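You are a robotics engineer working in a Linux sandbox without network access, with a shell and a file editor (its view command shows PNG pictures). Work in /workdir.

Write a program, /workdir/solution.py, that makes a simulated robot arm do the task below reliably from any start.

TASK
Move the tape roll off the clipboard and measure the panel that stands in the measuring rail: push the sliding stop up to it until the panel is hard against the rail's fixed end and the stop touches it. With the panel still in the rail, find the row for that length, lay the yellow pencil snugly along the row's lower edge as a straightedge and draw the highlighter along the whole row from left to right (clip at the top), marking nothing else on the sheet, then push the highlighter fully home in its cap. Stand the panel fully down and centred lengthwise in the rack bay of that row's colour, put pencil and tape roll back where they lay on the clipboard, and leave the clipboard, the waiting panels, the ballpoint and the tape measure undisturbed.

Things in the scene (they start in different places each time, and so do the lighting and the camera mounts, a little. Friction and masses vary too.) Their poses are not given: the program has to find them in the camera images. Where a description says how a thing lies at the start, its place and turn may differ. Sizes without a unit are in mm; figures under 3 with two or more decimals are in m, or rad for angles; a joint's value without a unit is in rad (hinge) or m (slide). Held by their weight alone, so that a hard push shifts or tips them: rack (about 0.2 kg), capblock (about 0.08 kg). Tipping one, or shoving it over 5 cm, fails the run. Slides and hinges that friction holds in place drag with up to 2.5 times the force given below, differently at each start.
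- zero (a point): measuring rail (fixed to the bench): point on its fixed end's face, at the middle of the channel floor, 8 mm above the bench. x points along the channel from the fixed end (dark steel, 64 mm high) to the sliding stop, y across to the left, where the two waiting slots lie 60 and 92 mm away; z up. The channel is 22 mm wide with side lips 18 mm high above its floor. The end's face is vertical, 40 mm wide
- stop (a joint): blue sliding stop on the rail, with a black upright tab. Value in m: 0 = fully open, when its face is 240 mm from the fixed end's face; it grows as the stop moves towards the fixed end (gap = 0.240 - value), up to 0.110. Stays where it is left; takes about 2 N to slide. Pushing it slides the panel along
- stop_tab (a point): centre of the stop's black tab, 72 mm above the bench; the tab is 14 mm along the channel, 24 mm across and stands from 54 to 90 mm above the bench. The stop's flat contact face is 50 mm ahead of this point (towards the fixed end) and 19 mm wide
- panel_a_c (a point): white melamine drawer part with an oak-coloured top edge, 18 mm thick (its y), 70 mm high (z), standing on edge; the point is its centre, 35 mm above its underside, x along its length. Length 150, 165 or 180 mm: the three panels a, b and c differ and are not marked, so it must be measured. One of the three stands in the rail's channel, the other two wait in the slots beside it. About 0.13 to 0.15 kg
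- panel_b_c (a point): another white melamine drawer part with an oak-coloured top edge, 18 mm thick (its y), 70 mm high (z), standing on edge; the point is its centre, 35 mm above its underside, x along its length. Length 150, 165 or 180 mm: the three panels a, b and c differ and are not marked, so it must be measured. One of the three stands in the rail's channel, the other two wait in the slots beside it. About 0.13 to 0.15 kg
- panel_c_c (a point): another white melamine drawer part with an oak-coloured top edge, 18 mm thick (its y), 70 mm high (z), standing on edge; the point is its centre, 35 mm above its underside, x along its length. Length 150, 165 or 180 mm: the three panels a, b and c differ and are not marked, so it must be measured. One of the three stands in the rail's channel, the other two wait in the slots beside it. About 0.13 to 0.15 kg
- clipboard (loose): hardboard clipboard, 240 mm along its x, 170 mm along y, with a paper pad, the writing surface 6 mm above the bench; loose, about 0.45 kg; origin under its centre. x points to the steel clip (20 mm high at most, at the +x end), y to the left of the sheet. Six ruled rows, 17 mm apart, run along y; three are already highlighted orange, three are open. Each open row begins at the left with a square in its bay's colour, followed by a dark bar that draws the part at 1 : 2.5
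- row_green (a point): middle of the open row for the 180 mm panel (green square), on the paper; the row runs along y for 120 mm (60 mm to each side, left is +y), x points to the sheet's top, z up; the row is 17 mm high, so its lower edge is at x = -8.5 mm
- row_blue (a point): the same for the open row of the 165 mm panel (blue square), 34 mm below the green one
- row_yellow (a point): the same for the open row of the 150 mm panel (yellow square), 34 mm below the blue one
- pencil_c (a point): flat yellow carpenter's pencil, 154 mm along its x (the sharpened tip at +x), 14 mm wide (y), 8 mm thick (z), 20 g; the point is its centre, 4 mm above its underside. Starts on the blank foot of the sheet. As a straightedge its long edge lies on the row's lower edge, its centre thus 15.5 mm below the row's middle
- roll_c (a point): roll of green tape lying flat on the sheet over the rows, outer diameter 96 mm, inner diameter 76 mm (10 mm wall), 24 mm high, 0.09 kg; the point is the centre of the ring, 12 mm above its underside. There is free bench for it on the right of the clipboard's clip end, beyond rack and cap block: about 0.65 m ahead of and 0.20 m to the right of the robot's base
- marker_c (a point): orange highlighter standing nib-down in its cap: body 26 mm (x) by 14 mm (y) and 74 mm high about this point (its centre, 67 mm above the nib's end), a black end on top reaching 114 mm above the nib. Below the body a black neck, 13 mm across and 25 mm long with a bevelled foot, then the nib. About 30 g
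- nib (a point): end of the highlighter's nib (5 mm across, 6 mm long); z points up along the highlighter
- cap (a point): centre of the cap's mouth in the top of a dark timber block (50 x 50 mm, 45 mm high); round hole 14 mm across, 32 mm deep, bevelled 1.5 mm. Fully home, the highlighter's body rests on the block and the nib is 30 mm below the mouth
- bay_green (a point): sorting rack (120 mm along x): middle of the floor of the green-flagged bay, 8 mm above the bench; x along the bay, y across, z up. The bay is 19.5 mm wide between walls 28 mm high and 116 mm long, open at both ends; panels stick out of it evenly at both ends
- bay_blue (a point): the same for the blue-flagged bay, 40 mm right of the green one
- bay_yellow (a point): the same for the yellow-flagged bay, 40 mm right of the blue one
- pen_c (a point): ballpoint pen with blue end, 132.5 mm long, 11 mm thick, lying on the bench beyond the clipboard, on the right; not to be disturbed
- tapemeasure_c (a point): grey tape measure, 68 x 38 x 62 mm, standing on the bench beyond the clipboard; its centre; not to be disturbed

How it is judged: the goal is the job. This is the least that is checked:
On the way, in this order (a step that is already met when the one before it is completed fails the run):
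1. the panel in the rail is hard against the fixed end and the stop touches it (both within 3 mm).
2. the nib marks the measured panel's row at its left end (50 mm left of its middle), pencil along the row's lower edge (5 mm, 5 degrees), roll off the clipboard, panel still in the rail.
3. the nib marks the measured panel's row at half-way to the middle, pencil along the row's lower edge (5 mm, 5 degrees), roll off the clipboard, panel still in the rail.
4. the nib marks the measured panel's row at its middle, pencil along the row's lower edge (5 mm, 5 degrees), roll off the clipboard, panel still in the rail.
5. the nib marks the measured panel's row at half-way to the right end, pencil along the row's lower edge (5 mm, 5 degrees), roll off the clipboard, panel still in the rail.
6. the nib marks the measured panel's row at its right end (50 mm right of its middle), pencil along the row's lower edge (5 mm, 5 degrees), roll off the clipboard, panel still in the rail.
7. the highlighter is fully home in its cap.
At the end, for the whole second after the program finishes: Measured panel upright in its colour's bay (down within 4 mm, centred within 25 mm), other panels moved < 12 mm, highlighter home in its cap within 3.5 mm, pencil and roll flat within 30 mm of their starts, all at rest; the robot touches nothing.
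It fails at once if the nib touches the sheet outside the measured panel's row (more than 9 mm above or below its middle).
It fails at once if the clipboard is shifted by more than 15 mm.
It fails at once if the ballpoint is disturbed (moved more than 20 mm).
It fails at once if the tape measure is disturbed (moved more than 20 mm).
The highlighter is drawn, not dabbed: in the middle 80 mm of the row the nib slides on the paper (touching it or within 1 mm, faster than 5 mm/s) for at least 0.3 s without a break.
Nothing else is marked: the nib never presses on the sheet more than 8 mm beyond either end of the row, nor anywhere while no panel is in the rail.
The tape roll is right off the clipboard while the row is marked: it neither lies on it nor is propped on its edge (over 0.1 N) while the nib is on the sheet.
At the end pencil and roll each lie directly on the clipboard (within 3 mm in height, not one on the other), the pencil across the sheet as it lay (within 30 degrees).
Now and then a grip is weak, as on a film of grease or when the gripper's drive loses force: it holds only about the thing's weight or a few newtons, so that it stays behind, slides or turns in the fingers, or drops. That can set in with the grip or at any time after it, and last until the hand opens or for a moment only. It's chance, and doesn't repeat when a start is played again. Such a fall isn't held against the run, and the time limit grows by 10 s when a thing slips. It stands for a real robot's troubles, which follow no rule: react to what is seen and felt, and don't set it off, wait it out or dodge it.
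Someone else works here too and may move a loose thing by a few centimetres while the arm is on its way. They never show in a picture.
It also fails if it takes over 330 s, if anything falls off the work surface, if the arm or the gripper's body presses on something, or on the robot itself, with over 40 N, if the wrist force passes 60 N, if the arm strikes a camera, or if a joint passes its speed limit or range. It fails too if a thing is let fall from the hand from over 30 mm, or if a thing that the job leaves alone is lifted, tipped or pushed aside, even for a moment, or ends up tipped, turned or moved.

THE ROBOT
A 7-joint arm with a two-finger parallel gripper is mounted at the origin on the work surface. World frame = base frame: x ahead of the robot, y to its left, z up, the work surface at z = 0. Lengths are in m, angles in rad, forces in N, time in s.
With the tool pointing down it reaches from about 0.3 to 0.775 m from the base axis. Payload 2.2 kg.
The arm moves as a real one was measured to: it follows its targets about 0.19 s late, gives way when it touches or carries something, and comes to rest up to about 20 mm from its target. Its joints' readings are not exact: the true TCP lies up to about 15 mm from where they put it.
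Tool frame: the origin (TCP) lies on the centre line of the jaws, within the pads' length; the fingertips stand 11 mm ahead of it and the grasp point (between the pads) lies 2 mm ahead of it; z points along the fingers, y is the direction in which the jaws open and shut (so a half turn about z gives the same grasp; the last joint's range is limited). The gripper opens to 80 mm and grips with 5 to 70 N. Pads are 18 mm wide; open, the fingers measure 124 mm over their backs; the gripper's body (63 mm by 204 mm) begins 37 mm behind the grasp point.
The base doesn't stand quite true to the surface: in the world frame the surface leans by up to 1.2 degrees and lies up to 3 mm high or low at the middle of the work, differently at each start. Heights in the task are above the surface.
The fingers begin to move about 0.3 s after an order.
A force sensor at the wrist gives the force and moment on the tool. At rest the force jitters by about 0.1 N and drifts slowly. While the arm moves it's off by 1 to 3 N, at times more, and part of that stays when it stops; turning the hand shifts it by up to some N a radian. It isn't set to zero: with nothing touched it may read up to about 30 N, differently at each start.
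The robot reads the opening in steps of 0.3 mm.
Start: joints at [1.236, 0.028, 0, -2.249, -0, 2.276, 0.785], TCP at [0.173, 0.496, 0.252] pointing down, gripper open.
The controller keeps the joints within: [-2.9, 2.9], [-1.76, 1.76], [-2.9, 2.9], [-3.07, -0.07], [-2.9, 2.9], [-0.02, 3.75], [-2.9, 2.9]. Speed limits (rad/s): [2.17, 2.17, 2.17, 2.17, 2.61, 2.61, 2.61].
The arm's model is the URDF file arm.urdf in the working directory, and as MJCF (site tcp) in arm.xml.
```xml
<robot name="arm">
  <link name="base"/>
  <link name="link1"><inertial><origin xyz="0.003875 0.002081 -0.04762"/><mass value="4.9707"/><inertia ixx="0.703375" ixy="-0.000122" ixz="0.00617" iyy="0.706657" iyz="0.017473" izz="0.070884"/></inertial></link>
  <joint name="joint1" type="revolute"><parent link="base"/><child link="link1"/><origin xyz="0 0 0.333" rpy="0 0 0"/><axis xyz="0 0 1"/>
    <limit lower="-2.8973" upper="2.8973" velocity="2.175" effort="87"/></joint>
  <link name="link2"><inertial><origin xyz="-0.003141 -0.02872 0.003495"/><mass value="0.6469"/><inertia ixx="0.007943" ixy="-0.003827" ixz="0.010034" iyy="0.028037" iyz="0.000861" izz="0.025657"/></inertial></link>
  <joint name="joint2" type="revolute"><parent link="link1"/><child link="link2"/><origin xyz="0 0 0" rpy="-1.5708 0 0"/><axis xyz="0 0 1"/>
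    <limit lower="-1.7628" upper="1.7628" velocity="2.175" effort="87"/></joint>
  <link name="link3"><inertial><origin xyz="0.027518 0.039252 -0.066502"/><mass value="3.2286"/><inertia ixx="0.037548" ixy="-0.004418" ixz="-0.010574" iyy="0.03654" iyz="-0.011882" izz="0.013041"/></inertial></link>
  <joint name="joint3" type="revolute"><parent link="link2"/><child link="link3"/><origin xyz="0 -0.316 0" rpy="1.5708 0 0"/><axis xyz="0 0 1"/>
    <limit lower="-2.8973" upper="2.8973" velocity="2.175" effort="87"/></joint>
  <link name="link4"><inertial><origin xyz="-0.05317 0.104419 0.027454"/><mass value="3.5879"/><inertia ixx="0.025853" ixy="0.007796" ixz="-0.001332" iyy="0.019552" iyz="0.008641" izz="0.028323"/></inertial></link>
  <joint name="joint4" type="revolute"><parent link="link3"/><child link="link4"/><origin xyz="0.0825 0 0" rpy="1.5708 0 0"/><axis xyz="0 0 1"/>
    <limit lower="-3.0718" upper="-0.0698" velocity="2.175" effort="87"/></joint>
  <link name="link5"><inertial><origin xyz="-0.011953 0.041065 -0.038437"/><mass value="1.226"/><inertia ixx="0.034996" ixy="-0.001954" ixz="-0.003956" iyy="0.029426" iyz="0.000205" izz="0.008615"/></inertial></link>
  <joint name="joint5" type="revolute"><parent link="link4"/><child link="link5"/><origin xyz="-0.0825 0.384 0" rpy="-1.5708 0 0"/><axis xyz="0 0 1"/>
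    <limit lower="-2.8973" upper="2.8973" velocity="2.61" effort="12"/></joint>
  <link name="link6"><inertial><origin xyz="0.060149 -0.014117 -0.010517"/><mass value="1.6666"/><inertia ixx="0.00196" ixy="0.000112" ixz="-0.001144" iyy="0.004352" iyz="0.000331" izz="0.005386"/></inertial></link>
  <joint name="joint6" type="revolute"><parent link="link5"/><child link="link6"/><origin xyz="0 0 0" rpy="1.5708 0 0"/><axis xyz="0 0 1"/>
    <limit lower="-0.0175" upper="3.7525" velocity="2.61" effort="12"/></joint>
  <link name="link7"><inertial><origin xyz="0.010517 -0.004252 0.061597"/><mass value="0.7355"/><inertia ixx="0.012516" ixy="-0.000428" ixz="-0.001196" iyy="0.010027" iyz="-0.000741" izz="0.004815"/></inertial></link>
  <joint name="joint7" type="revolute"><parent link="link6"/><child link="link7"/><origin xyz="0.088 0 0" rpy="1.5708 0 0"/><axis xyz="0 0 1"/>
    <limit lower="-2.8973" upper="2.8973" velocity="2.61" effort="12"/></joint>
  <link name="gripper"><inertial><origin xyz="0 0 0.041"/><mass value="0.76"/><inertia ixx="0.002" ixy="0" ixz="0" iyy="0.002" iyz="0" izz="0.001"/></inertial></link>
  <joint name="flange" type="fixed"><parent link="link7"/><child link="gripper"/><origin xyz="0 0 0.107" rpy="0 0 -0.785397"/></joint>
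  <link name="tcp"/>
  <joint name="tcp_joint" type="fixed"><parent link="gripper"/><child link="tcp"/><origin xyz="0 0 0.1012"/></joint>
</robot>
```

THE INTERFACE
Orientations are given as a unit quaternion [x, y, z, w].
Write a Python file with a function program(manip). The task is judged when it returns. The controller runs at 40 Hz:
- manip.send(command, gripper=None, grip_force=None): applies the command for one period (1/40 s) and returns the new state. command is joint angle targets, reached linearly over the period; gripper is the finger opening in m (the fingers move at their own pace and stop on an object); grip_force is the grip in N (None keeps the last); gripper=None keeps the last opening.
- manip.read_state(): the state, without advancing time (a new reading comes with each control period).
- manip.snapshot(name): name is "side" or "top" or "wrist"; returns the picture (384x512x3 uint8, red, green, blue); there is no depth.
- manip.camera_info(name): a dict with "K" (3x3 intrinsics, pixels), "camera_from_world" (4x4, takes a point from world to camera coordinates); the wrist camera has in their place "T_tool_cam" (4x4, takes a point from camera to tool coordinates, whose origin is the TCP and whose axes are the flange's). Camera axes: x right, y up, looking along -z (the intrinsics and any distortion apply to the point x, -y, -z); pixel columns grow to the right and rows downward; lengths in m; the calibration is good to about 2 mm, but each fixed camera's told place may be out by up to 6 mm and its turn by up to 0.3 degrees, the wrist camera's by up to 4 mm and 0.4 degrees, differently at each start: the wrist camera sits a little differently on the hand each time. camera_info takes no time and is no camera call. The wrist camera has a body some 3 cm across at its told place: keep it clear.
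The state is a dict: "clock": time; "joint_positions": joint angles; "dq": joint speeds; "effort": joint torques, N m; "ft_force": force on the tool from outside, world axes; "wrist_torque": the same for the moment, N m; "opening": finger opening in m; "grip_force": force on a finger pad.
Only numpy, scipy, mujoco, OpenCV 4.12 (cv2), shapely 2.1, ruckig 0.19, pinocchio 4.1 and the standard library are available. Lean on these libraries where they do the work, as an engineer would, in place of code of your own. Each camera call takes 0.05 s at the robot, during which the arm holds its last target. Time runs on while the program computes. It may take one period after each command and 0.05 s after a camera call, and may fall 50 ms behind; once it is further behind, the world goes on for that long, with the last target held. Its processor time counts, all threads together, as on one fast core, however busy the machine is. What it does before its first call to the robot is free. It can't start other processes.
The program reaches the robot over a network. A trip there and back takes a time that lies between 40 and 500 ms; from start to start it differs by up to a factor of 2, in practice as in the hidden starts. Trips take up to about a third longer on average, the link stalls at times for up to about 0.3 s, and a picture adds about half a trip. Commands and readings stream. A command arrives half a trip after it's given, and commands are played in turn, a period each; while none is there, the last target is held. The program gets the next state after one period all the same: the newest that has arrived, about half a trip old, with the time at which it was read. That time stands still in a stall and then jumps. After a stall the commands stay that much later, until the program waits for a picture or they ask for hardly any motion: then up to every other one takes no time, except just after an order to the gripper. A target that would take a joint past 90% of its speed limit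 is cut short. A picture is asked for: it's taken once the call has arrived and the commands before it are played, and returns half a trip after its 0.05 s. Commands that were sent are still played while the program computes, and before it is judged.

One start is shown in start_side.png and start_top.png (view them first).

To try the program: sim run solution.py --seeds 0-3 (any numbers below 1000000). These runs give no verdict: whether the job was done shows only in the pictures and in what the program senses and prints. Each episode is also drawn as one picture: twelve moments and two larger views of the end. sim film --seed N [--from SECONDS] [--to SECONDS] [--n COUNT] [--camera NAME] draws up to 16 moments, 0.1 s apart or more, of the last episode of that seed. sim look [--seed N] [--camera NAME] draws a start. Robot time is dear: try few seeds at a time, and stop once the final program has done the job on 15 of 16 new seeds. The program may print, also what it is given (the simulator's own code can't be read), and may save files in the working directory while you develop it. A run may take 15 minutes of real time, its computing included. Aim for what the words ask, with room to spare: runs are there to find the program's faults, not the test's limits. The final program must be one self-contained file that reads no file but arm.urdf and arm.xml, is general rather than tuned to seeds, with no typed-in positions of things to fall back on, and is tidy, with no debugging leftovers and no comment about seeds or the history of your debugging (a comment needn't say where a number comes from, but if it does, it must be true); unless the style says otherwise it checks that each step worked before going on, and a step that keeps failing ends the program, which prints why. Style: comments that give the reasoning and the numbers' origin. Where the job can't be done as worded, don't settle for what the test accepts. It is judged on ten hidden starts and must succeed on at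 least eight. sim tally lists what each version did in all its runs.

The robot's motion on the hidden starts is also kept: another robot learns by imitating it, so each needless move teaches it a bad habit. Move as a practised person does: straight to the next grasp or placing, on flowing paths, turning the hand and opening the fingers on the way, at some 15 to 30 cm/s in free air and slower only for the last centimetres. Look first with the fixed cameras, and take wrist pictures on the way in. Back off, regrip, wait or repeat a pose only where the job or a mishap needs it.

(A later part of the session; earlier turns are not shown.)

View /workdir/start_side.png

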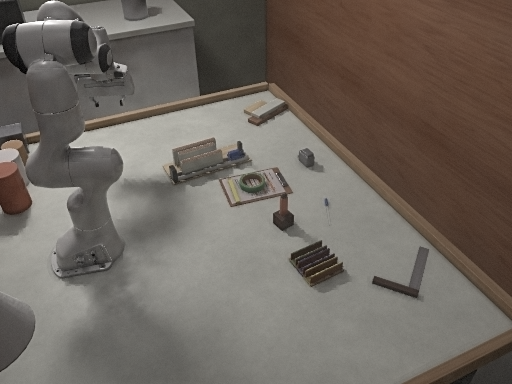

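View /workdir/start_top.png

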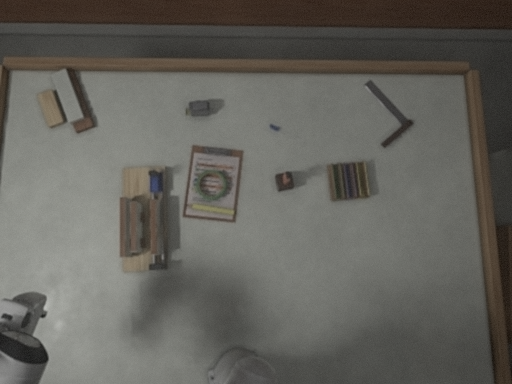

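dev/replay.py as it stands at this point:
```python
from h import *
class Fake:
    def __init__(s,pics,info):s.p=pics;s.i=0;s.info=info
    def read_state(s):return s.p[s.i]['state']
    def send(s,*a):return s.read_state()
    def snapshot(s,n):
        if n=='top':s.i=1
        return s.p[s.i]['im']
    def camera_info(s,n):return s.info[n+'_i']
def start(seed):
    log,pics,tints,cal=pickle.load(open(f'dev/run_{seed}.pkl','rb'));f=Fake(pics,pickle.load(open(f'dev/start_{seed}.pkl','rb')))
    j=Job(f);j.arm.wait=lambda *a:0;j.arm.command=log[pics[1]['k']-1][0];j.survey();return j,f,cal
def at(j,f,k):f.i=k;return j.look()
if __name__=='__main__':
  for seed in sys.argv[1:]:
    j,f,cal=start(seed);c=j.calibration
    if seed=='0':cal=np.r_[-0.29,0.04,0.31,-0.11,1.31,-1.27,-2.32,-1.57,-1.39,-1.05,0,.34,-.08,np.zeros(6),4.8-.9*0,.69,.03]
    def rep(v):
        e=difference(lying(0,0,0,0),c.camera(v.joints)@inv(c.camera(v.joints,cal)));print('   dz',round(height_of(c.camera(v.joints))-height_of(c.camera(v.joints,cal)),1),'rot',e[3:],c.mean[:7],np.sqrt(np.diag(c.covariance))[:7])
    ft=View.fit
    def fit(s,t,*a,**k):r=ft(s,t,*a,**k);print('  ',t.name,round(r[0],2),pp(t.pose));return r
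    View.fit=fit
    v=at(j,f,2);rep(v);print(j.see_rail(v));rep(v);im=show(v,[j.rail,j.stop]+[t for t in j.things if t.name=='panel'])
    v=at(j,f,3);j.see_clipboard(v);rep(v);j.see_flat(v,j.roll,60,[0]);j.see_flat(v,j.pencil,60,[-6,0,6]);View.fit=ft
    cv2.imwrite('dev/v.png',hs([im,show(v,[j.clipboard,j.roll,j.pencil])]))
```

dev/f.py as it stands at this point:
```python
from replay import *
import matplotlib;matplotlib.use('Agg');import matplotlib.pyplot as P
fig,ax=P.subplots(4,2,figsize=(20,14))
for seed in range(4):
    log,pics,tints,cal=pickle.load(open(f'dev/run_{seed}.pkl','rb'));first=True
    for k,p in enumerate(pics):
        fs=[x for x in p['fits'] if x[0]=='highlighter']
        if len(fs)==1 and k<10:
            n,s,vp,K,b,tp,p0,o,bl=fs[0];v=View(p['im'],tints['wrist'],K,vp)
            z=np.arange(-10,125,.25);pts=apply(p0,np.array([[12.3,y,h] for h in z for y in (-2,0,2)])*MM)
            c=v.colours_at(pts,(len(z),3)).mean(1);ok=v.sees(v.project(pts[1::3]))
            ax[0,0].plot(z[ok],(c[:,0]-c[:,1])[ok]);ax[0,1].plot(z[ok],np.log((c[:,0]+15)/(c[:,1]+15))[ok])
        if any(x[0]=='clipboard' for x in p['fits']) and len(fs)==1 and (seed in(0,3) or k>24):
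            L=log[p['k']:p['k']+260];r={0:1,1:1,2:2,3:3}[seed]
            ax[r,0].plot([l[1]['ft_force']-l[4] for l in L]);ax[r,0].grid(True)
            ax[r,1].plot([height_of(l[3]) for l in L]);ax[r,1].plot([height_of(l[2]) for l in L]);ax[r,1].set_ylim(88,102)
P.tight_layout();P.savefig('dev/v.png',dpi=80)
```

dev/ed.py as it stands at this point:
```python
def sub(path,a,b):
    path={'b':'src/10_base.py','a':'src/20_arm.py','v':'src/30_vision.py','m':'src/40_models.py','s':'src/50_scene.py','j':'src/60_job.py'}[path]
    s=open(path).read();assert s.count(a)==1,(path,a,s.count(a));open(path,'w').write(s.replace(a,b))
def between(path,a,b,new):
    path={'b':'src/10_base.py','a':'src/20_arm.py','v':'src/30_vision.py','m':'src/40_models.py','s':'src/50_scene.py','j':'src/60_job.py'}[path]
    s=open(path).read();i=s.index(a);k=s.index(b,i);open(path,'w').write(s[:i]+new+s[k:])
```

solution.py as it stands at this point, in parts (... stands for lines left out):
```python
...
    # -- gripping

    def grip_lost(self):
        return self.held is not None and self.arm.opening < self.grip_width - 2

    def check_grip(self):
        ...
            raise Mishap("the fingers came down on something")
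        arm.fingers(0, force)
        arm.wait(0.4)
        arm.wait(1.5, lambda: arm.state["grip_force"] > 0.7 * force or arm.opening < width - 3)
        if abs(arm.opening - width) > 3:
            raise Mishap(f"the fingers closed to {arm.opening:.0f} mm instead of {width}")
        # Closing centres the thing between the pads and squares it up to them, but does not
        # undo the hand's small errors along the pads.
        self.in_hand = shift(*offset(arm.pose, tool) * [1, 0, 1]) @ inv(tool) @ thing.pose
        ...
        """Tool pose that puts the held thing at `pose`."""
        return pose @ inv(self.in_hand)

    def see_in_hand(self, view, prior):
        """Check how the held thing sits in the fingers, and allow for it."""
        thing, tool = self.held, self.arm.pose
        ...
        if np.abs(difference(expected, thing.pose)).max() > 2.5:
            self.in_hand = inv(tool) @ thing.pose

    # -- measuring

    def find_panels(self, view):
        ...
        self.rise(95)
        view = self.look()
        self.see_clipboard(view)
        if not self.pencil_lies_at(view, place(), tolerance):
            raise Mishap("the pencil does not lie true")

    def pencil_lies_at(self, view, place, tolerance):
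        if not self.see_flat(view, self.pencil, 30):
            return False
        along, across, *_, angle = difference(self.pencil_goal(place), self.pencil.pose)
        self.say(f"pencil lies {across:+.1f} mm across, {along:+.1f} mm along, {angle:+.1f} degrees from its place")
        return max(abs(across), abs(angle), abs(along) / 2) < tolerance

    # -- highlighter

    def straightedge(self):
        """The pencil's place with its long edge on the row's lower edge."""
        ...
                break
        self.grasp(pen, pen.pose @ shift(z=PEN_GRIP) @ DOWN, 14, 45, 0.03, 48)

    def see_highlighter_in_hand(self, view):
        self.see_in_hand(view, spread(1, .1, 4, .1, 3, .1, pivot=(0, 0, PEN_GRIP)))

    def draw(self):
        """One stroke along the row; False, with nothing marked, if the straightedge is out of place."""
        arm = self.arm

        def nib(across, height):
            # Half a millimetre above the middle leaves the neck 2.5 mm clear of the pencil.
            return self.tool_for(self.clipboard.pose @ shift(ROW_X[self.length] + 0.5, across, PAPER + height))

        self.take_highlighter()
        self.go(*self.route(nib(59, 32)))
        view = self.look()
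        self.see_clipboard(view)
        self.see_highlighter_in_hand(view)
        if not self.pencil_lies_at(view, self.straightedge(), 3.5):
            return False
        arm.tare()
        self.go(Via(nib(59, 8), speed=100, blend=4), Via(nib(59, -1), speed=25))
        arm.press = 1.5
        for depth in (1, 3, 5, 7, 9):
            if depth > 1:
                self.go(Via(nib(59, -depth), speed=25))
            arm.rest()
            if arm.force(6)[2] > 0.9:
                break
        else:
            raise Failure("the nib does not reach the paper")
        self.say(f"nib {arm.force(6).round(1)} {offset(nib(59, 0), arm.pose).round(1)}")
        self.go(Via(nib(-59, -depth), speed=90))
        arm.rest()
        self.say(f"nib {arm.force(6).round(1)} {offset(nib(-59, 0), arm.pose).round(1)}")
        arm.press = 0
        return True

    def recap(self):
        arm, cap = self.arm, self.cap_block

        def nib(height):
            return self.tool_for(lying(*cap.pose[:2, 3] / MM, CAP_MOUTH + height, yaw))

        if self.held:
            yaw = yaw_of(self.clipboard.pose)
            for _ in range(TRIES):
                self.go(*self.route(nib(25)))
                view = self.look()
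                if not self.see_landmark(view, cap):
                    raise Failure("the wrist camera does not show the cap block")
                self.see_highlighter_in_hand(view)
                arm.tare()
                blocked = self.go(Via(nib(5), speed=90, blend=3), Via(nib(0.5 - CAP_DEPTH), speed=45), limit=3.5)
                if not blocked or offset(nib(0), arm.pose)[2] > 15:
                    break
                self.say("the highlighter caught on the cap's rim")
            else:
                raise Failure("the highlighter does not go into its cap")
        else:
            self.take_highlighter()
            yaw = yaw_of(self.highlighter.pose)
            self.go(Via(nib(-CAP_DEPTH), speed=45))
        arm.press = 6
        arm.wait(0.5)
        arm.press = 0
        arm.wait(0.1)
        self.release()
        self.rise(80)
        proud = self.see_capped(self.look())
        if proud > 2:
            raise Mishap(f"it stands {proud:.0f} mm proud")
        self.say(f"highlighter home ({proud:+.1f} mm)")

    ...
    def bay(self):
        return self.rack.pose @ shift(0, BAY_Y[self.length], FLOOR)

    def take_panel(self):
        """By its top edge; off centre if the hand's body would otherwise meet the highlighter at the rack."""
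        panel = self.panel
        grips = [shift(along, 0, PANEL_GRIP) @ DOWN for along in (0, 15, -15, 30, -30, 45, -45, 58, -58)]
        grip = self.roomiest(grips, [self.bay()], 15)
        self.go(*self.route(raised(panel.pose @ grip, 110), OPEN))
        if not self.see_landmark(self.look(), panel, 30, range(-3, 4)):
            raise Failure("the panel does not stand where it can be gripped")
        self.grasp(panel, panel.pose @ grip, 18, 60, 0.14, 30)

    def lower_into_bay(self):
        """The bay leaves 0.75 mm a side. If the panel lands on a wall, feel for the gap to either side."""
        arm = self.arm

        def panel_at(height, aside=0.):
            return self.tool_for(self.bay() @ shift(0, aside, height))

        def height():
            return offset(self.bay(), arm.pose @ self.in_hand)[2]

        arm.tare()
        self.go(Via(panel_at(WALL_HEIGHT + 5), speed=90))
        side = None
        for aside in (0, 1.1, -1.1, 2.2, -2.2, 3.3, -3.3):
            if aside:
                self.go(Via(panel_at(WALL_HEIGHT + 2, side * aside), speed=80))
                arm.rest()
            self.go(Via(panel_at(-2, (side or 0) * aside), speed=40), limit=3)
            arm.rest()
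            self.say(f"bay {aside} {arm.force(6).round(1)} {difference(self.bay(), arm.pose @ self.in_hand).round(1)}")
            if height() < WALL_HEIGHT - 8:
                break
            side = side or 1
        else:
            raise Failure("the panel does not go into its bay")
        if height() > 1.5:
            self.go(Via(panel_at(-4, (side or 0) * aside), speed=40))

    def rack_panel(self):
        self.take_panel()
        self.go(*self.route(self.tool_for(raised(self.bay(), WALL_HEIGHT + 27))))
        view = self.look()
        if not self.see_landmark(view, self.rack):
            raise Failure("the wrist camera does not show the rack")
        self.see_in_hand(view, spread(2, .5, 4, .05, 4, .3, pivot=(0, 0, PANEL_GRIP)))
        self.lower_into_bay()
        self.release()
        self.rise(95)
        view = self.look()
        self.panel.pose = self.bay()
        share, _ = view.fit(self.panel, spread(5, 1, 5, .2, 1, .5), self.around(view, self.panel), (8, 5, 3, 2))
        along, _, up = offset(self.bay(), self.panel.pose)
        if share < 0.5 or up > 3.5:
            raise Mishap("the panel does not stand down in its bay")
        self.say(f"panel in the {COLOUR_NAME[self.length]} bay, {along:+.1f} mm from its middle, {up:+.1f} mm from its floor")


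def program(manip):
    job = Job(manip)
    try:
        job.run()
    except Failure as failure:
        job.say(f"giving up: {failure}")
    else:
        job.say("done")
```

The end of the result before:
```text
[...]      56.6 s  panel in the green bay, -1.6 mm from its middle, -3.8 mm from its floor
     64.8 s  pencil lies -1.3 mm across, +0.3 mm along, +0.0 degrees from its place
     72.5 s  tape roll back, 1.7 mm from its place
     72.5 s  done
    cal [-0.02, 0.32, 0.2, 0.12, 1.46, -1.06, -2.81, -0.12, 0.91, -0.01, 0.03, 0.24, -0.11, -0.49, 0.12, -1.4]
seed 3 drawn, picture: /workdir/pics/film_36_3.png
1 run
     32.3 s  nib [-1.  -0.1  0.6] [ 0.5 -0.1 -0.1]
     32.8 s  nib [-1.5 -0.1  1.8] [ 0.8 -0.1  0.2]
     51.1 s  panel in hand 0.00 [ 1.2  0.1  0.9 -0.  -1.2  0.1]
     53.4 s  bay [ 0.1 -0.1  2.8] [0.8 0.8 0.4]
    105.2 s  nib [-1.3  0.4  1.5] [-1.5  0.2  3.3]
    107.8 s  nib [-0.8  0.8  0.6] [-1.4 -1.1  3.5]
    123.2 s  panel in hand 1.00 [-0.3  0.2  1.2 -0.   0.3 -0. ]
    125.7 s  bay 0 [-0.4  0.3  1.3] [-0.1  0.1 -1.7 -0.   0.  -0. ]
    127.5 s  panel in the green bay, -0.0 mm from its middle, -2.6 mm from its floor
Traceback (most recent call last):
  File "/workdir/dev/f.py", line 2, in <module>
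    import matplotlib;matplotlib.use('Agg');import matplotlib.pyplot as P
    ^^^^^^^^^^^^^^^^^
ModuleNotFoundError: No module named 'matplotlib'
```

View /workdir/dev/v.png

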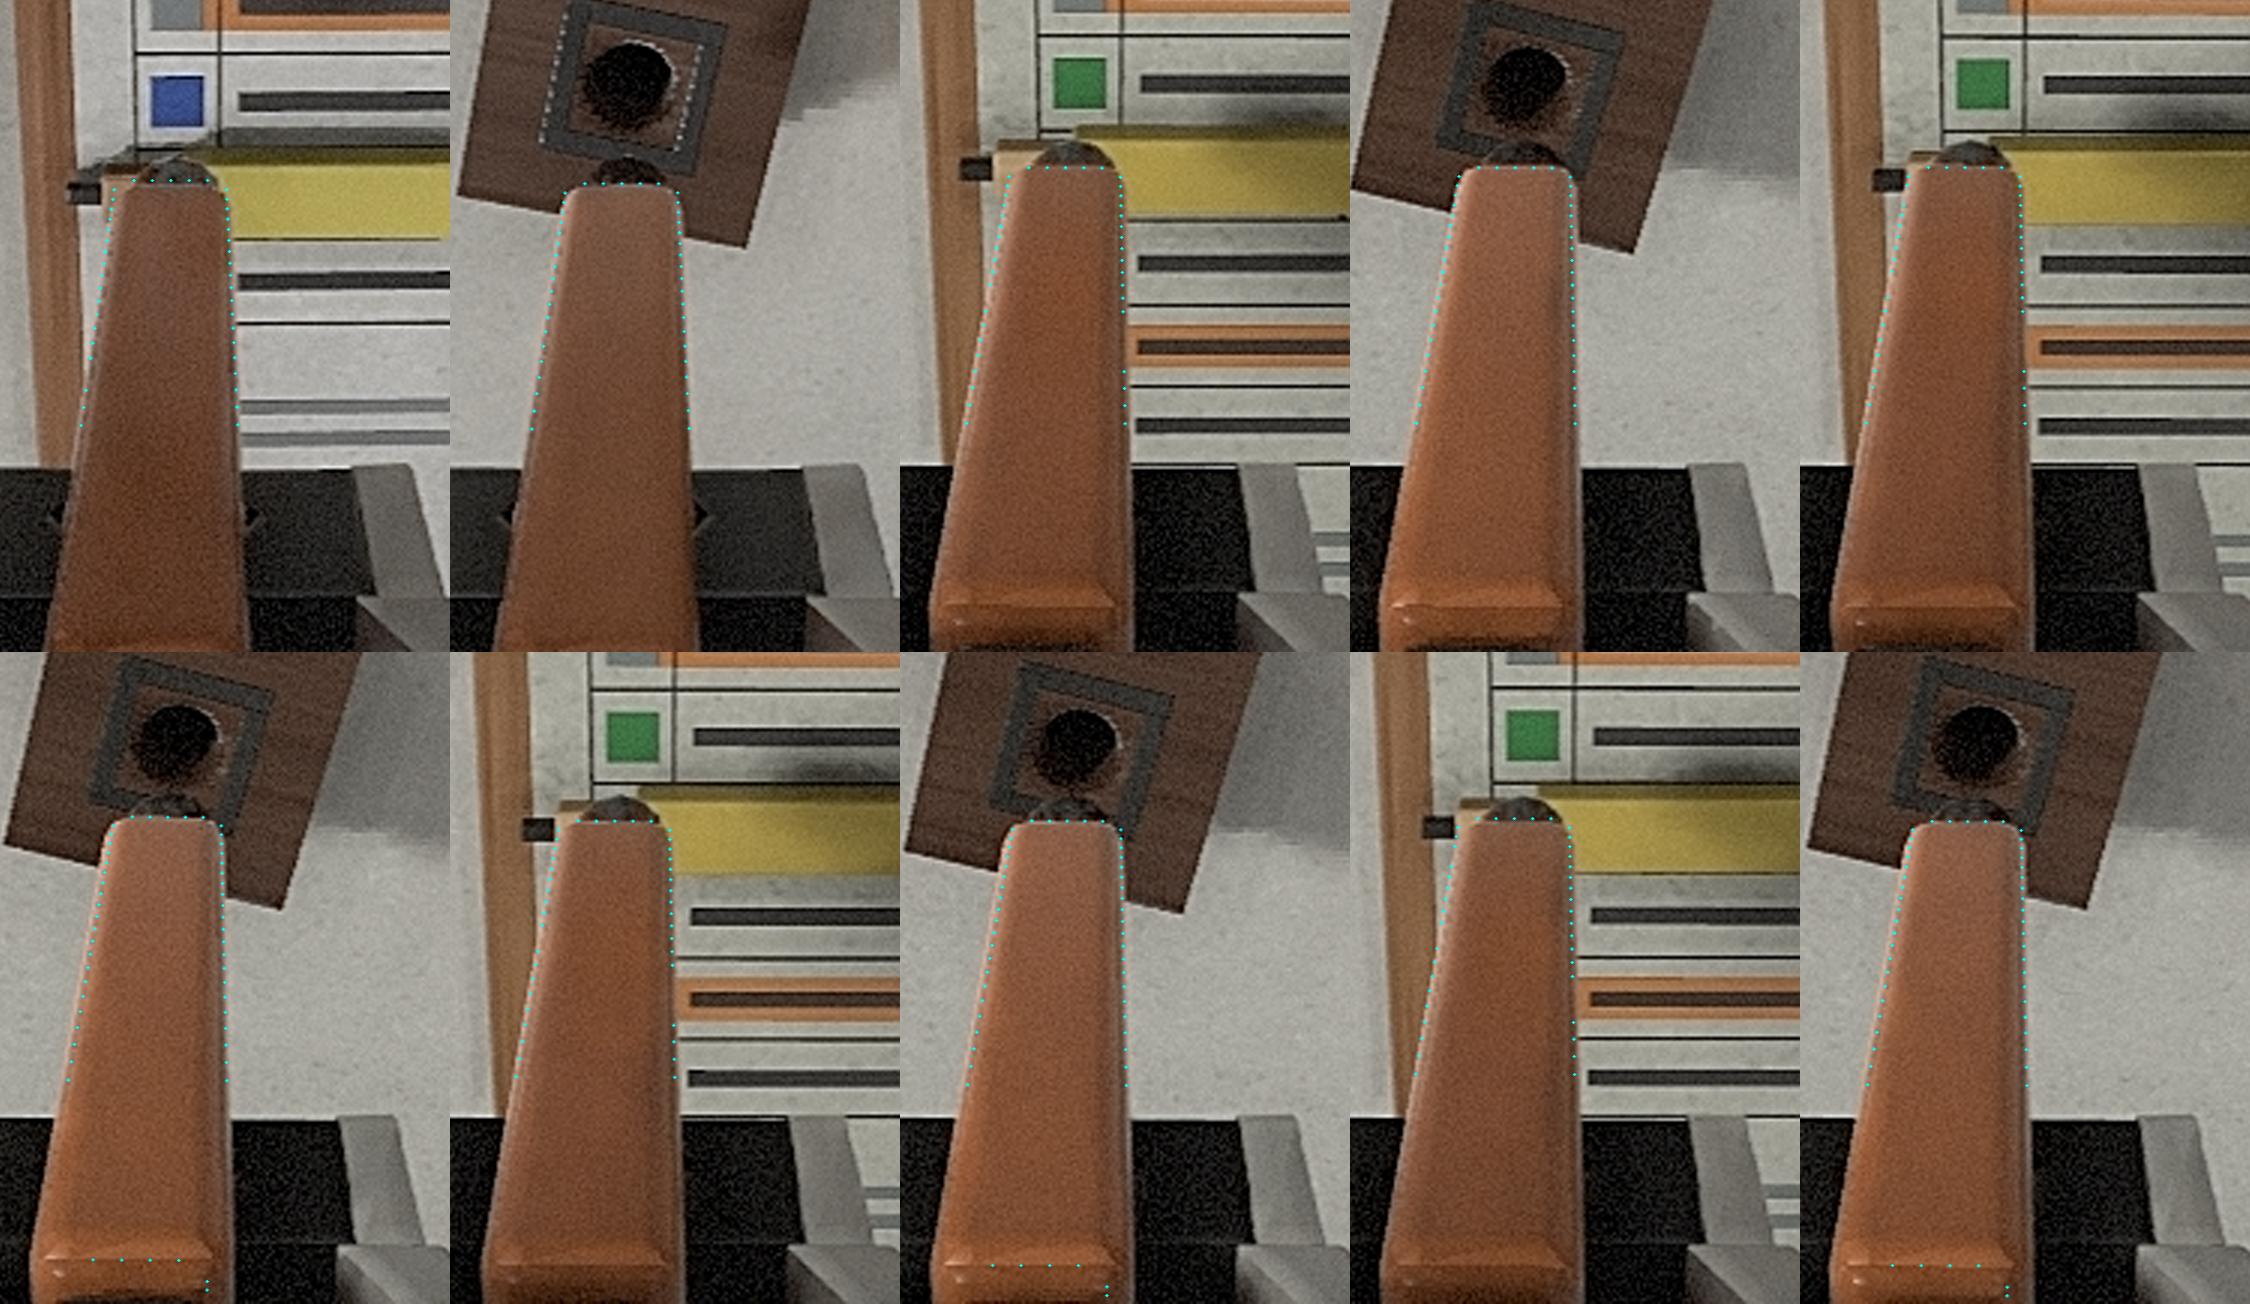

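```bash
cd /workdir && cat > dev/f.py <<'E'
from replay import *
np.set_printoptions(linewidth=220,precision=1)
for seed in range(4):
    log,pics,tints,cal=pickle.load(open(f'dev/run_{seed}.pkl','rb'));first=True
    for k,p in enumerate(pics):
        fs=[x for x in p['fits'] if x[0]=='highlighter']
        if len(fs)==1 and k<10:
            n,s,vp,K,b,tp,p0,o,bl=fs[0];v=View(p['im'],tints['wrist'],K,vp)
            z=np.r_[np.arange(20,38,1.),60,80,np.arange(101,111,.5)];pts=apply(p0,np.array([[12.3,y,h] for h in z for y in (-2,0,2)])*MM)
            c=v.colours_at(pts,(len(z),3)).mean(1);ok=v.project(pts[1::3])[:,1]<383
            print(seed,k);print(np.int32(z[ok]));print(np.int32(c[ok,0]));print(np.int32(c[ok,0]-c[ok,1]))
        if any(x[0]=='clipboard' for x in p['fits']) and len(fs)==1 and (seed in(0,3) or k>24):
            L=log[p['k']+40:p['k']+200:4]
            print('F',np.array([l[1]['ft_force']-l[4] for l in L])[:,2]);print('z',np.array([height_of(l[3])-94 for l in L]))
E
python3 dev/f.py
```

```text
0 7
[ 20  21  22  23  24  25  26  27  28  29  30  31  32  33  34  35  36  37  60  80 101 101 102 102 103]
[62 26 66 74 75 63 60 47 46 45 44 73 85 82 87 85 87 91 85 75 76 66 69 72 85]
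[ 2  2  3  3  4  5  5  5  5  5  7 11 16 21 24 26 27 27 27 29 27 29 29 31 32]
F [-0.   1.5 -0.3 -0.1  0.7  0.3  2.4  1.5  1.6  1.7  1.6  1.8  1.7  1.7  2.5  2.3  1.8  1.7  2.1  2.   2.1  1.4  0.8  0.   0.7  0.7  0.9  1.8  1.4  0.5  0.3  1.1  1.3  1.9  0.9  1.2  0.8 -1.2 -2.3 -0.3]
z [ 1.3 -0.1  0.3  0.3  0.1  0.1 -0.1 -0.  -0.  -0.  -0.  -0.  -0.  -0.  -0.1 -0.1 -0.1 -0.1 -0.2 -0.2 -0.2 -0.2 -0.2 -0.3 -0.3 -0.3 -0.4 -0.4 -0.4 -0.4 -0.4 -0.5 -0.5 -0.5 -0.5 -0.5 -0.5  0.4  7.6 25.2]
0 8
[ 20  21  22  23  24  25  26  27  28  29  30  31  32  33  34  35  36  37  60  80 101 101 102 102]
[41 44 46 31 21 25 24 20 27 32 64 93 95 93 96 98 96 96 91 87 81 81 77 87]
[ 1  2  3  4  6  6  6  6  6  7 11 16 21 24 26 26 27 27 28 30 31 31 32 31]
2 7
[ 20  21  22  23  24  25  26  27  28  29  30  31  32  33  34  35  36  37  60  80 101 101 102 102 103 103 104 104 105 105]
[103  99  78  59  50  50  51  49  52  70  99  98 100 100 100 103  99 101  97  94 104  97  80  80  78  69  61  49  38  28]
[ 3  4  5  6  6  6  6  8 12 17 23 27 30 31 31 31 31 31 38 35 40 38 36 34 32 30 27 24 18  8]
2 8
[ 20  21  22  23  24  25  26  27  28  29  30  31  32  33  34  35  36  37  60  80 101 101 102 102 103 103 104 104 105 105]
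[ 51  52  42  38  33  26  29  35  33  60 113 109 107 108 105 106 108 107 106 102 120 115  92  92  90  93  86  65  51  30]
[11 10  8  6  4  4  5  7 12 19 24 30 33 34 34 34 34 34 35 38 45 43 41 40 38 37 34 29 21  9]
F [0.4 0.4 0.3 0.4 0.4 0.3 0.1 0.1 0.  0.3 2.5 0.6 1.1 1.2 1.  1.1 1.  0.9 1.2 0.5 1.3 1.8 1.2 1.6 0.9 1.5 1.2 1.1 0.6 1.1 1.5 0.8 1.2 0.4 0.7 0.5 0.6 0.7 0.7 0.4]
z [5.  4.3 4.  2.8 1.6 1.  1.  1.  1.  0.9 0.8 0.9 0.9 0.9 0.9 0.9 0.9 0.9 0.8 0.8 0.8 0.8 0.8 0.8 0.8 0.7 0.7 0.7 0.7 0.7 0.7 0.7 0.6 0.6 0.6 0.6 0.6 0.6 0.6 0.7]
3 7
[ 20  21  22  23  24  25  26  27  28  29  30  31  32  33  34  35  36  37  60  80 101 101 102 102 103 103 104 104 105 105 106]
[137 144 132 136 127  91  52  54  48  52  58  76 120 130 130 131 131 132 127 127 127 128 137 140 151 143 139 142 135 132 126]
[ 2  2  3  3  3  3  4  5  6  7 12 20 29 37 41 43 44 44 53 50 54 56 56 56 56 56 56 55 54 53 51]
F [-0.1 -0.1 -0.3  1.9  1.4  1.7  1.7  3.2  2.7  2.7  2.8  2.7  2.3  2.8  2.   2.   2.   2.6  1.9  1.7  1.6  2.3  2.9  2.   2.6  1.2  2.5  1.7  2.4  2.2  1.9  2.5  2.7  1.9  1.9  2.   2.3  2.1 -0.7 -1.3]
z [ 2.2  1.   0.4  0.   0.1  0.1  0.1 -0.1 -0.  -0.  -0.  -0.  -0.  -0.  -0.  -0.  -0.  -0.  -0.  -0.  -0.1 -0.1 -0.1 -0.1 -0.1 -0.1 -0.1 -0.1 -0.1 -0.1 -0.2 -0.1 -0.1 -0.1 -0.1 -0.1 -0.1 -0.1  0.3  4.5]
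3 8
[ 20  21  22  23  24  25  26  27  28  29  30  31  32  33  34  35  36  37  60  80 101 101 102 102 103 103 104 104 105 105 106]
[ 61  63  65  67  56  45  45  38  37  41  39  60 124 135 135 134 133 133 133 135 138 138 141 147 155 143 144 144 139 133 118]
[16 15 14 12  9  7  4  5  5  8 14 24 34 43 47 49 50 51 55 55 56 57 58 58 57 57 57 56 54 51 50]
```

```bash
cd /workdir && cat > dev/f.py <<'E'
from replay import *
ims=[]
for s in range(24):
    d=pickle.load(open(f'dev/start_{s}.pkl','rb'))
    if s==0:print(d.keys())
    im=d['top'];tint=np.median(im[80:300,100:400].reshape(-1,3),0)
    v=View(im,tint,d['top_i']['K'],inv(d['top_i']['camera_from_world'])@DOWN);found=[];out=[]
    for t,turns in ((loaded_rail_model(True),range(-24,25,8)),(loaded_clipboard_model(),range(-24,25,8)),(rack_model(),range(-24,25,8)),(capped_highlighter_model(),(-30,0,30))):
        t.pose=shift(520,0,0);a=v.search(t,(270,520),turns,5,found,775);b=v.search(t,15,(-5,-2.5,0,2.5,5),2.5,found)
        found.append(t);out.append('%.2f %4d %4d %3d|'%(b,*pp(t.pose)[[0,1,5]]))
    print(s,*out,offset(found[2].pose,found[3].pose)[:2].round(),offset(found[1].pose,found[3].pose)[:2].round())
    if s<6:ims.append(cv2.resize(im[130:330,100:420,::-1],None,fx=2,fy=2))
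cv2.imwrite('dev/v.png',vs([hs(ims[:3]),hs(ims[3:])]))
E
python3 dev/f.py
```

View /workdir/dev/v.png

```text
dict_keys(['side_i', 'side', 'top_i', 'top', 'wrist_i', 'wrist', 's'])
0 0.78  397  253  -8| 0.64  650  -90  -5| 0.74  420 -312   5| 0.81  392 -192 -24| [-16. 122.] [-246. -127.]
1 0.69  254  344   5| 0.59  630  110   0| 0.72  405 -315  -2| 0.80  580  -97   5| [165. 225.] [ -50. -208.]
2 0.75  373  266  -5| 0.59  622   15   2| 0.73  427 -417 -10| 0.81  540 -200 -24| [ 71. 234.] [ -92. -211.]
3 0.71  322  270   0| 0.58  645   22   5| 0.73  572 -332 -10| 0.81  440 -275  24| [-141.   32.] [-233. -276.]
4 0.70  355  373  -8| 0.59  540   80  -2| 0.77  450 -287  -5| 0.81  637 -200  -5| [178. 105.] [ 110. -275.]
5 0.73  360  247  -3| 0.58  557   80   5| 0.73  530 -440 -10| 0.76  485 -174  24| [-93. 252.] [ -97. -247.]
6 0.70  337  332  -3| 0.54  552  145   5| 0.72  567 -330  -3| 0.70  455 -210  24| [-119.  114.] [-131. -344.]
7 0.75  356  241  -5| 0.56  610   17   2| 0.77  510 -295   5| 0.86  632 -165  -5| [134. 118.] [  15. -183.]
8 0.72  359  218   2| 0.56  572 -117  -2| 0.72  477 -417  -3| 0.78  442 -272 -24| [-43. 143.] [-123. -161.]
9 0.72  372  248   2| 0.57  550   62   5| 0.72  545 -327  10| 0.83  480 -162 -24| [-34. 174.] [ -91. -217.]
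10 0.68  308  336  -5| 0.61  582   57   5| 0.68  455 -367  10| 0.70  502 -182  24| [ 80. 173.] [-103. -231.]
11 0.76  351  256  -5| 0.65  522  -49   5| 0.73  490 -420 -10| 0.79  485 -275  24| [-31. 142.] [ -59. -220.]
12 0.77  378  246  -5| 0.57  617   25   0| 0.70  532 -297 -10| 0.77  627 -167 -24| [ 70. 145.] [  10. -192.]
13 0.62  320  397  -3| 0.54  550  122  -2| 0.65  365 -317 -10| 0.78  520 -287  24| [147.  58.] [ -12. -411.]
14 0.73  319  289   5| 0.55  520   95   0| 0.71  417 -457   5| 0.79  477 -155 -24| [ 89. 295.] [ -42. -250.]
15 0.71  341  286  -5| 0.55  645   90   5| 0.62  537 -312  -3| 0.65  450 -112  24| [-98. 195.] [-214. -183.]
16 0.78  330  312  -3| 0.64  535   47   8| 0.74  400 -467   5| 0.82  480 -262  24| [ 99. 196.] [ -98. -299.]
17 0.67  330  240  -3| 0.54  562   37  -5| 0.64  465 -352   3| 0.70  507 -190   5| [ 51. 160.] [ -33. -232.]
18 0.75  358  239  -5| 0.45  507   82  -8| 0.74  565 -330   2| 0.75  595  -87  24| [ 41. 241.] [ 110. -156.]
19 0.71  306  341  -5| 0.60  630  120   2| 0.70  372 -312   2| 0.75  507 -257  24| [137.  49.] [-139. -372.]
20 0.73  290  362   0| 0.59  652  -15   5| 0.56  515 -437  10| 0.62  435 -180  24| [-32. 268.] [-232. -143.]
21 0.69  313  306  -5| 0.58  635  -55   2| 0.76  547 -437 -10| 0.81  425 -290  24| [-147.  123.] [-220. -226.]
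22 0.71  372  268   2| 0.60  607   32   5| 0.76  435 -330   5| 0.76  465 -190  24| [ 43. 136.] [-163. -208.]
23 0.76  331  306  -5| 0.55  642   -2  -2| 0.71  572 -390  -5| 0.77  470 -250  24| [-115.  130.] [-162. -255.]
```

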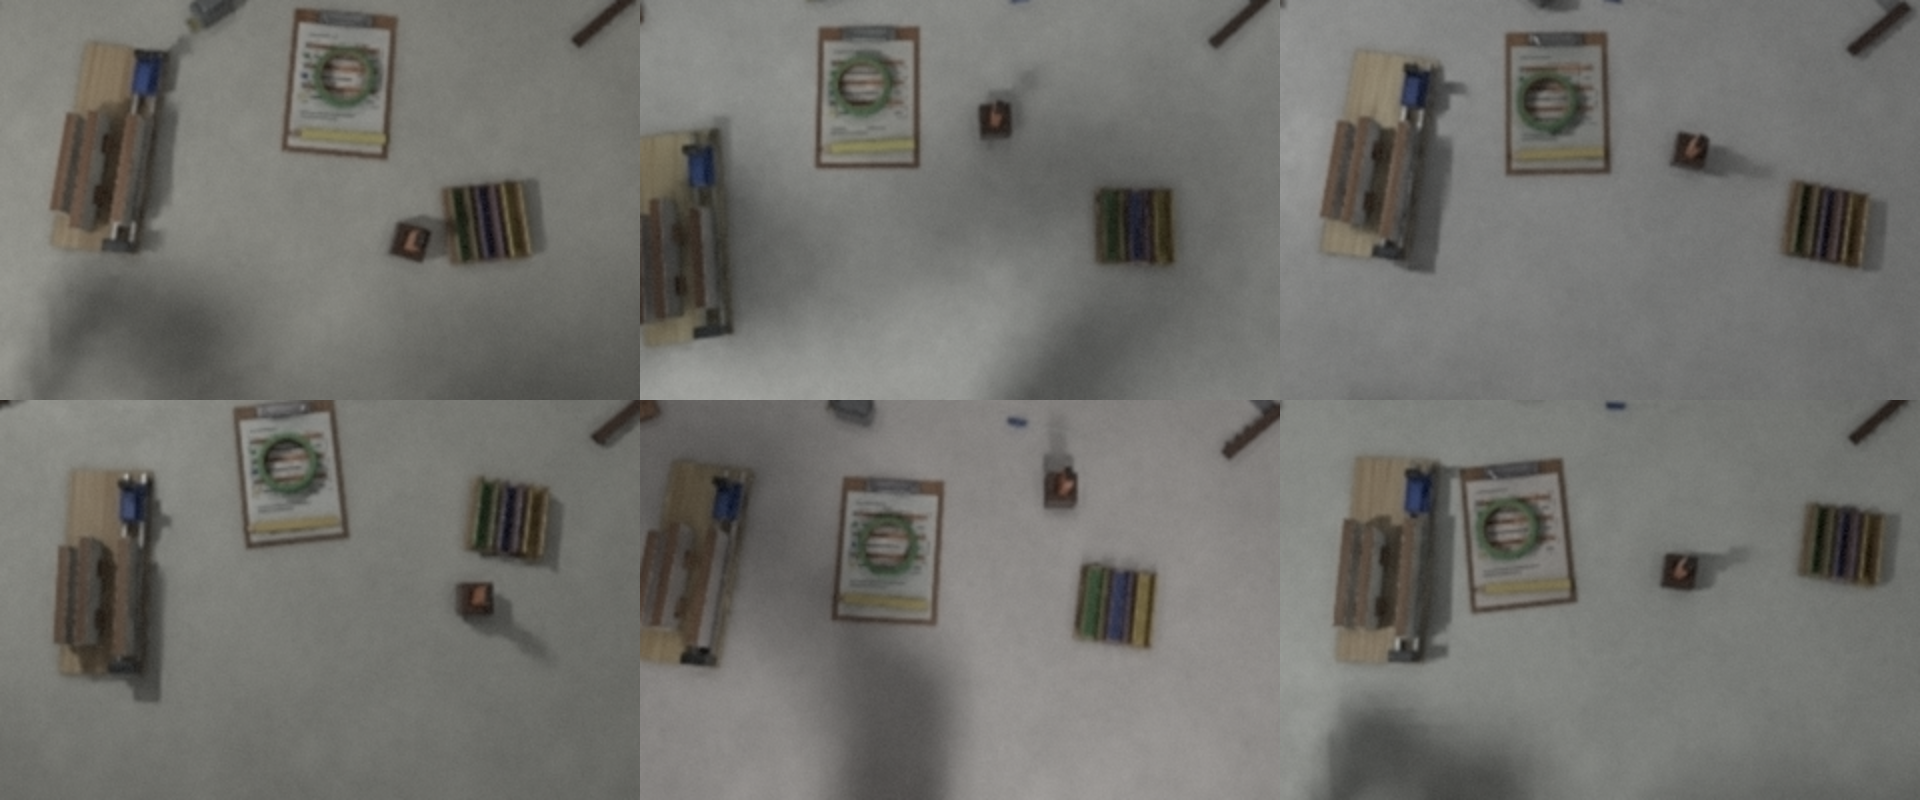

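```bash
cd /workdir && cat > dev/p.py <<'E'
from ed import *
between('j','    def see_in_hand','    # -- measuring','')
sub('j','self.arm.opening < self.grip_width - 2','self.arm.opening < 0.4 * self.grip_width')
sub('j','''        arm.wait(1.5, lambda: arm.state["grip_force"] > 0.7 * force or arm.opening < width - 3)
        if abs(arm.opening - width) > 3:
            raise Mishap(f"the fingers closed to {arm.opening:.0f} mm instead of {width}")
''','''        closed = arm.wait(2, lambda: arm.state["grip_force"] > 0.7 * force or arm.opening < width - 3)
        if not closed or abs(arm.opening - width) > 3:
            raise Mishap(f"the fingers hold {arm.opening:.0f} mm with {arm.state['grip_force']:.0f} N "
                         f"instead of {width} mm with {force} N")
''')
sub('j','''        if not self.pencil_lies_at(view, place(), tolerance):
            raise Mishap("the pencil does not lie true")

    def pencil_lies_at(self, view, place, tolerance):
        if not self.see_flat(view, self.pencil, 30):
            return False
        along, across, *_, angle = difference(self.pencil_goal(place), self.pencil.pose)
        self.say(f"pencil lies {across:+.1f} mm across, {along:+.1f} mm along, {angle:+.1f} degrees from its place")
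        return max(abs(across), abs(angle), abs(along) / 2) < tolerance
''','''        if not self.see_flat(view, self.pencil, 30):
            raise Mishap("the pencil is not where it was put")
        along, across, *_, angle = difference(self.pencil_goal(place()), self.pencil.pose)
        report = f"pencil lies {across:+.1f} mm across, {along:+.1f} mm along, {angle:+.1f} degrees from its place"
        if max(abs(across), abs(angle), abs(along) / 4) > tolerance:
            raise Mishap(report)
        self.say(report)
''')
between('j','    def see_highlighter_in_hand','    def recap','''    def see_highlighter_in_hand(self, view):
        """The ends of its orange body tell whether it has slid or turned in the fingers; allow for that."""
        pen = self.arm.pose @ self.in_hand
        heights = np.arange(-40, 125, 0.25)
        front = apply(pen, np.array([[12.3, 0, z] for z in heights]) * MM)
        red, green, _ = view.colours_at(front, (1, len(heights)), blur=0.7)[0].T
        dull = red - green < 0.5 * np.median((red - green)[np.abs(heights - 70) < 10])
        dull[[0, -1]] = True
        rows, last_row = view.project(front)[:, 1], len(view.image) - 1
        foot, top = rows[dull & (heights < 70)][-1], min(rows[dull & (heights > 70)][0], last_row)

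        def predicted_rows(height):
            x, z = 12.3, height - PEN_GRIP + slide
            points = np.c_[x * np.cos(swing) + z * np.sin(swing), 0 * z, z * np.cos(swing) - x * np.sin(swing) + PEN_GRIP]
            return np.minimum(view.project(apply(pen, points * MM))[:, 1], last_row)

        # The top end is often just out of the picture; then the smallest slip that fits is taken.
        slide, swing = np.mgrid[-26:11:0.5, -0.4:0.4:0.004].reshape(2, -1)
        best = np.argmin((predicted_rows(30.5) - foot) ** 2 + ((predicted_rows(106.3) - top) / 4) ** 2
                         + (slide / 5) ** 2 + (swing / 0.04) ** 2)
        if abs(slide[best]) > 3 or abs(swing[best]) > 0.025:  # less is within the camera's errors
            self.say(f"the highlighter has slid {slide[best]:.0f} mm and turned {np.degrees(swing[best]):.0f} degrees")
            self.in_hand = self.in_hand @ shift(z=PEN_GRIP) @ turn(y=swing[best]) @ shift(z=slide[best] - PEN_GRIP)

    def straightedge_holds(self, view):
        """Whether the pencil still lies along the row. Its ends are hidden, so only its sides are fitted."""
        pencil = self.pencil
        share, _ = view.fit(pencil, spread(0, 3, 0, 0, 0, 2), self.around(view, pencil), (8, 4, 2))
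        _, across, *_, angle = difference(self.pencil_goal(self.straightedge()), pencil.pose)
        return share > 0.4 and max(abs(across), abs(angle)) < 3.5

    def draw(self):
        """One stroke along the row; False, with nothing marked, if the straightedge is out of place."""
        arm = self.arm

        def nib(y, height):
            # 16 mm from the pencil's middle is the row's middle, with the neck 2.5 mm clear of the pencil.
            pencil = inv(self.clipboard.pose) @ self.pencil.pose
            beside = pencil[0, 3] / MM + (y - pencil[1, 3] / MM) * pencil[0, 0] / pencil[1, 0] + 16
            return self.tool_for(self.clipboard.pose @ shift(max(beside, ROW_X[self.length]), y, PAPER + height))

        self.take_highlighter()
        for _ in range(TRIES):
            self.go(*self.route(nib(60, 32)))
            view = self.look()
            self.see_highlighter_in_hand(view)
            self.see_clipboard(view)
            if not self.straightedge_holds(view):
                return False
            arm.tare()
            self.go(Via(nib(60, 8), speed=100, blend=4), Via(nib(60, -1), speed=25))
            arm.press = 1.8  # enough to stay on the paper, too little to drag the clipboard
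            for depth in (1, 3, 5, 7, 9):
                if depth > 1:
                    self.go(Via(nib(60, -depth), speed=25))
                arm.rest()
                if (first := arm.force(6)[2]) > 0.9:
                    break
            else:
                raise Failure("the nib does not reach the paper")
            self.go(Via(nib(-61.5, -depth), speed=90))  # the nib's drag costs the last 1 to 2 mm
            arm.rest()
            last, arm.press = arm.force(6)[2], 0
            _, short, up = offset(self.clipboard.pose @ shift(0, -60, PAPER), arm.pose @ self.in_hand)
            self.say(f"stroke pressed with {first:.1f} to {last:.1f} N, ending {short:+.1f} mm short, {up:+.1f} mm up")
            if last > 0.2 and short < 5:
                return True
        raise Failure("the nib does not stay on the paper")

''')
between('j','    def take_panel','def program','''    def take_panel(self):
        """By its top edge; off centre if the hand's body would otherwise meet the highlighter at the rack."""
        panel = self.panel
        # After a slip it can be taken again if it dropped back into the rail or the bay.
        panel.pose = min(self.rail.pose @ shift(self.length / 2, 0, FLOOR), self.bay(),
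                         key=lambda pose: apart(pose, panel.pose))
        grips = [shift(along, 0, PANEL_GRIP) @ DOWN for along in (0, 15, -15, 30, -30, 45, -45, 58, -58)]
        grip = self.roomiest(grips, [self.bay()], 15)
        self.go(*self.route(raised(panel.pose @ grip, 110), OPEN))
        if not self.see_landmark(self.look(), panel, 14, range(-3, 4)):
            raise Failure("the panel does not stand where it can be gripped")
        self.grasp(panel, panel.pose @ grip, 18, 60, 0.14, 30)

    def see_panel_in_hand(self, view):
        """The width of its oak strip tells whether it has slid or turned in the fingers; allow for that."""
        panel, others = self.panel, self.around(view, self.panel)
        expected, pinch = panel.pose, offset(panel.pose, self.arm.pose)
        share, _ = view.fit(panel, spread(0, .5, 6, .05, 8, .3, pivot=pinch), others, (16, 8, 5, 3, 2))
        _, _, slide, _, swing, _ = difference(expected, panel.pose)
        if share > 0.5 and (abs(slide) > 2.5 or abs(swing) > 1.5):  # less is within the camera's errors
            self.say(f"the panel has slid {slide:.0f} mm and turned {swing:.0f} degrees")
            slip = difference(expected, panel.pose) * [1, 0, 1, 0, 1, 0]
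            self.in_hand = self.in_hand @ nudge(slip)

    def lower_into_bay(self, place):
        """The bay leaves 0.75 mm a side. If the panel lands on a wall, feel for the gap to either side."""
        arm = self.arm

        def panel_at(height, aside):
            return self.tool_for(place @ shift(0, aside, height))

        arm.tare()
        self.go(Via(panel_at(WALL_HEIGHT + 5, 0), speed=90))
        for aside in (0, 1.1, -1.1, 2.2, -2.2, 3.3, -3.3):
            if aside:
                self.say("the panel caught on the bay's wall")
                self.go(Via(panel_at(WALL_HEIGHT + 3, aside), speed=80))
                arm.rest()
            self.go(Via(panel_at(-2, aside), speed=40), limit=3)
            arm.rest()
            height = offset(place, arm.pose @ self.in_hand)[2]
            if height < WALL_HEIGHT - 8:
                if height > 1.5:  # in, but rubbing on a wall
                    self.go(Via(panel_at(-4, aside), speed=40))
                return
        raise Failure("the panel does not go into its bay")

    def rack_panel(self):
        panel = self.panel
        self.take_panel()
        self.go(*self.route(self.tool_for(raised(self.bay(), WALL_HEIGHT + 27))))
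        view = self.look()
        self.see_panel_in_hand(view)
        if not self.see_landmark(view, self.rack):
            raise Failure("the wrist camera does not show the rack")
        # If the rack has been moved up to the highlighter, the panel gives way along the bay.
        grips = [shift(along) @ inv(self.in_hand) for along in (0, 7, -7, 14, -14)]
        place = self.bay() @ self.roomiest(grips, [self.bay()], 5) @ self.in_hand
        self.lower_into_bay(place)
        self.release()
        self.rise(95)
        view = self.look()
        panel.pose = place
        share, _ = view.fit(panel, spread(5, 1, 5, .2, 1, .5), self.around(view, panel), (8, 5, 3, 2))
        along, _, up = offset(self.bay(), panel.pose)
        if share < 0.5 or up > 3.5:
            raise Mishap("the panel does not stand down in its bay")
        self.say(f"panel in the {COLOUR_NAME[self.length]} bay, {along:+.1f} mm from its middle, {up:+.1f} mm up")


''')
E
python3 dev/p.py; cat > dev/f.py <<'E'
from replay import *
for seed in (0,2,3):
    j,f,cal=start(seed)
    for k in (7,8):
        p=f.p[k];n,s,vp,K,b,tp,p0,o,bl=[x for x in p['fits'] if x[0]=='highlighter'][0];v=View(p['im'],j.tints['wrist'],K,vp)
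        for sl,sw in ((0,0),(8,0),(-6,0),(0,.1),(10,-.1)):
            j.in_hand=inv(j.arm.pose)@p0@inv(shift(z=88)@turn(y=sw)@shift(z=-sl-88));t=time.process_time();j.say=lambda *a:0;j.see_highlighter_in_hand(v)
            print(seed,k,sl,sw,difference(p0,j.arm.pose@j.in_hand),round(time.process_time()-t,3))
E
python3 dev/f.py
```

```text
0 7 0 0 [ 0.  0.  0. -0. -0. -0.] 0.004
0 7 8 0 [ 2.56  0.    4.54 -0.   -1.6  -0.  ] 0.004
0 7 -6 0 [-2.69 -0.   -1.96 -0.    1.83 -0.  ] 0.004
0 7 0 0.1 [ 5.5   0.    7.19 -0.   -3.9  -0.  ] 0.004
0 7 10 -0.1 [-1.18 -0.    0.01 -0.    0.69 -0.  ] 0.004
0 8 0 0 [ 0. -0.  0. -0.  0.  0.] 0.004
0 8 8 0 [ 2.59  0.    3.54 -0.   -1.6   0.  ] 0.004
0 8 -6 0 [-2.03  0.   -2.48 -0.    1.38  0.  ] 0.004
0 8 0 0.1 [ 5.86 -0.    6.71 -0.   -4.13 -0.  ] 0.004
0 8 10 -0.1 [-0.79 -0.   -0.5  -0.    0.46  0.  ] 0.004
2 7 0 0 [ 0.  0. -0.  0. -0. -0.] 0.004
2 7 8 0 [ 2.98 -0.    3.05  0.   -1.83  0.  ] 0.004
2 7 -6 0 [-0.33  0.   -1.5   0.    0.23  0.  ] 0.004
2 7 0 0.1 [ 6.23  0.    6.24 -0.   -4.35 -0.  ] 0.004
2 7 10 -0.1 [ 0.  0. -1.  0. -0. -0.] 0.003
2 8 0 0 [ 0. -0.  0.  0. -0.  0.] 0.004
2 8 8 0 [ 3.35  0.    3.06  0.   -2.06  0.  ] 0.004
2 8 -6 0 [ 0.33 -0.   -1.5   0.   -0.23  0.  ] 0.004
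2 8 0 0.1 [ 5.93  0.    5.71  0.   -4.13  0.  ] 0.004
2 8 10 -0.1 [ 0.  0. -1.  0. -0.  0.] 0.004
3 7 0 0 [ 0.  0. -0. -0.  0. -0.] 0.004
3 7 8 0 [ 2.56  0.    4.54 -0.   -1.6  -0.  ] 0.004
3 7 -6 0 [-0.65  0.    0.5  -0.    0.46 -0.  ] 0.004
3 7 0 0.1 [ 5.18  0.    7.17 -0.   -3.67 -0.  ] 0.004
3 7 10 -0.1 [-0.78  0.    0.   -0.    0.46 -0.  ] 0.003
3 8 0 0 [-0.  0. -0. -0.  0. -0.] 0.003
3 8 8 0 [ 2.21  0.    4.03 -0.   -1.38 -0.  ] 0.003
3 8 -6 0 [-0.66  0.    0.   -0.    0.46 -0.  ] 0.003
3 8 0 0.1 [ 4.89  0.    6.65 -0.   -3.44 -0.  ] 0.003
3 8 10 -0.1 [-0.78  0.    0.   -0.    0.46 -0.  ] 0.003
```

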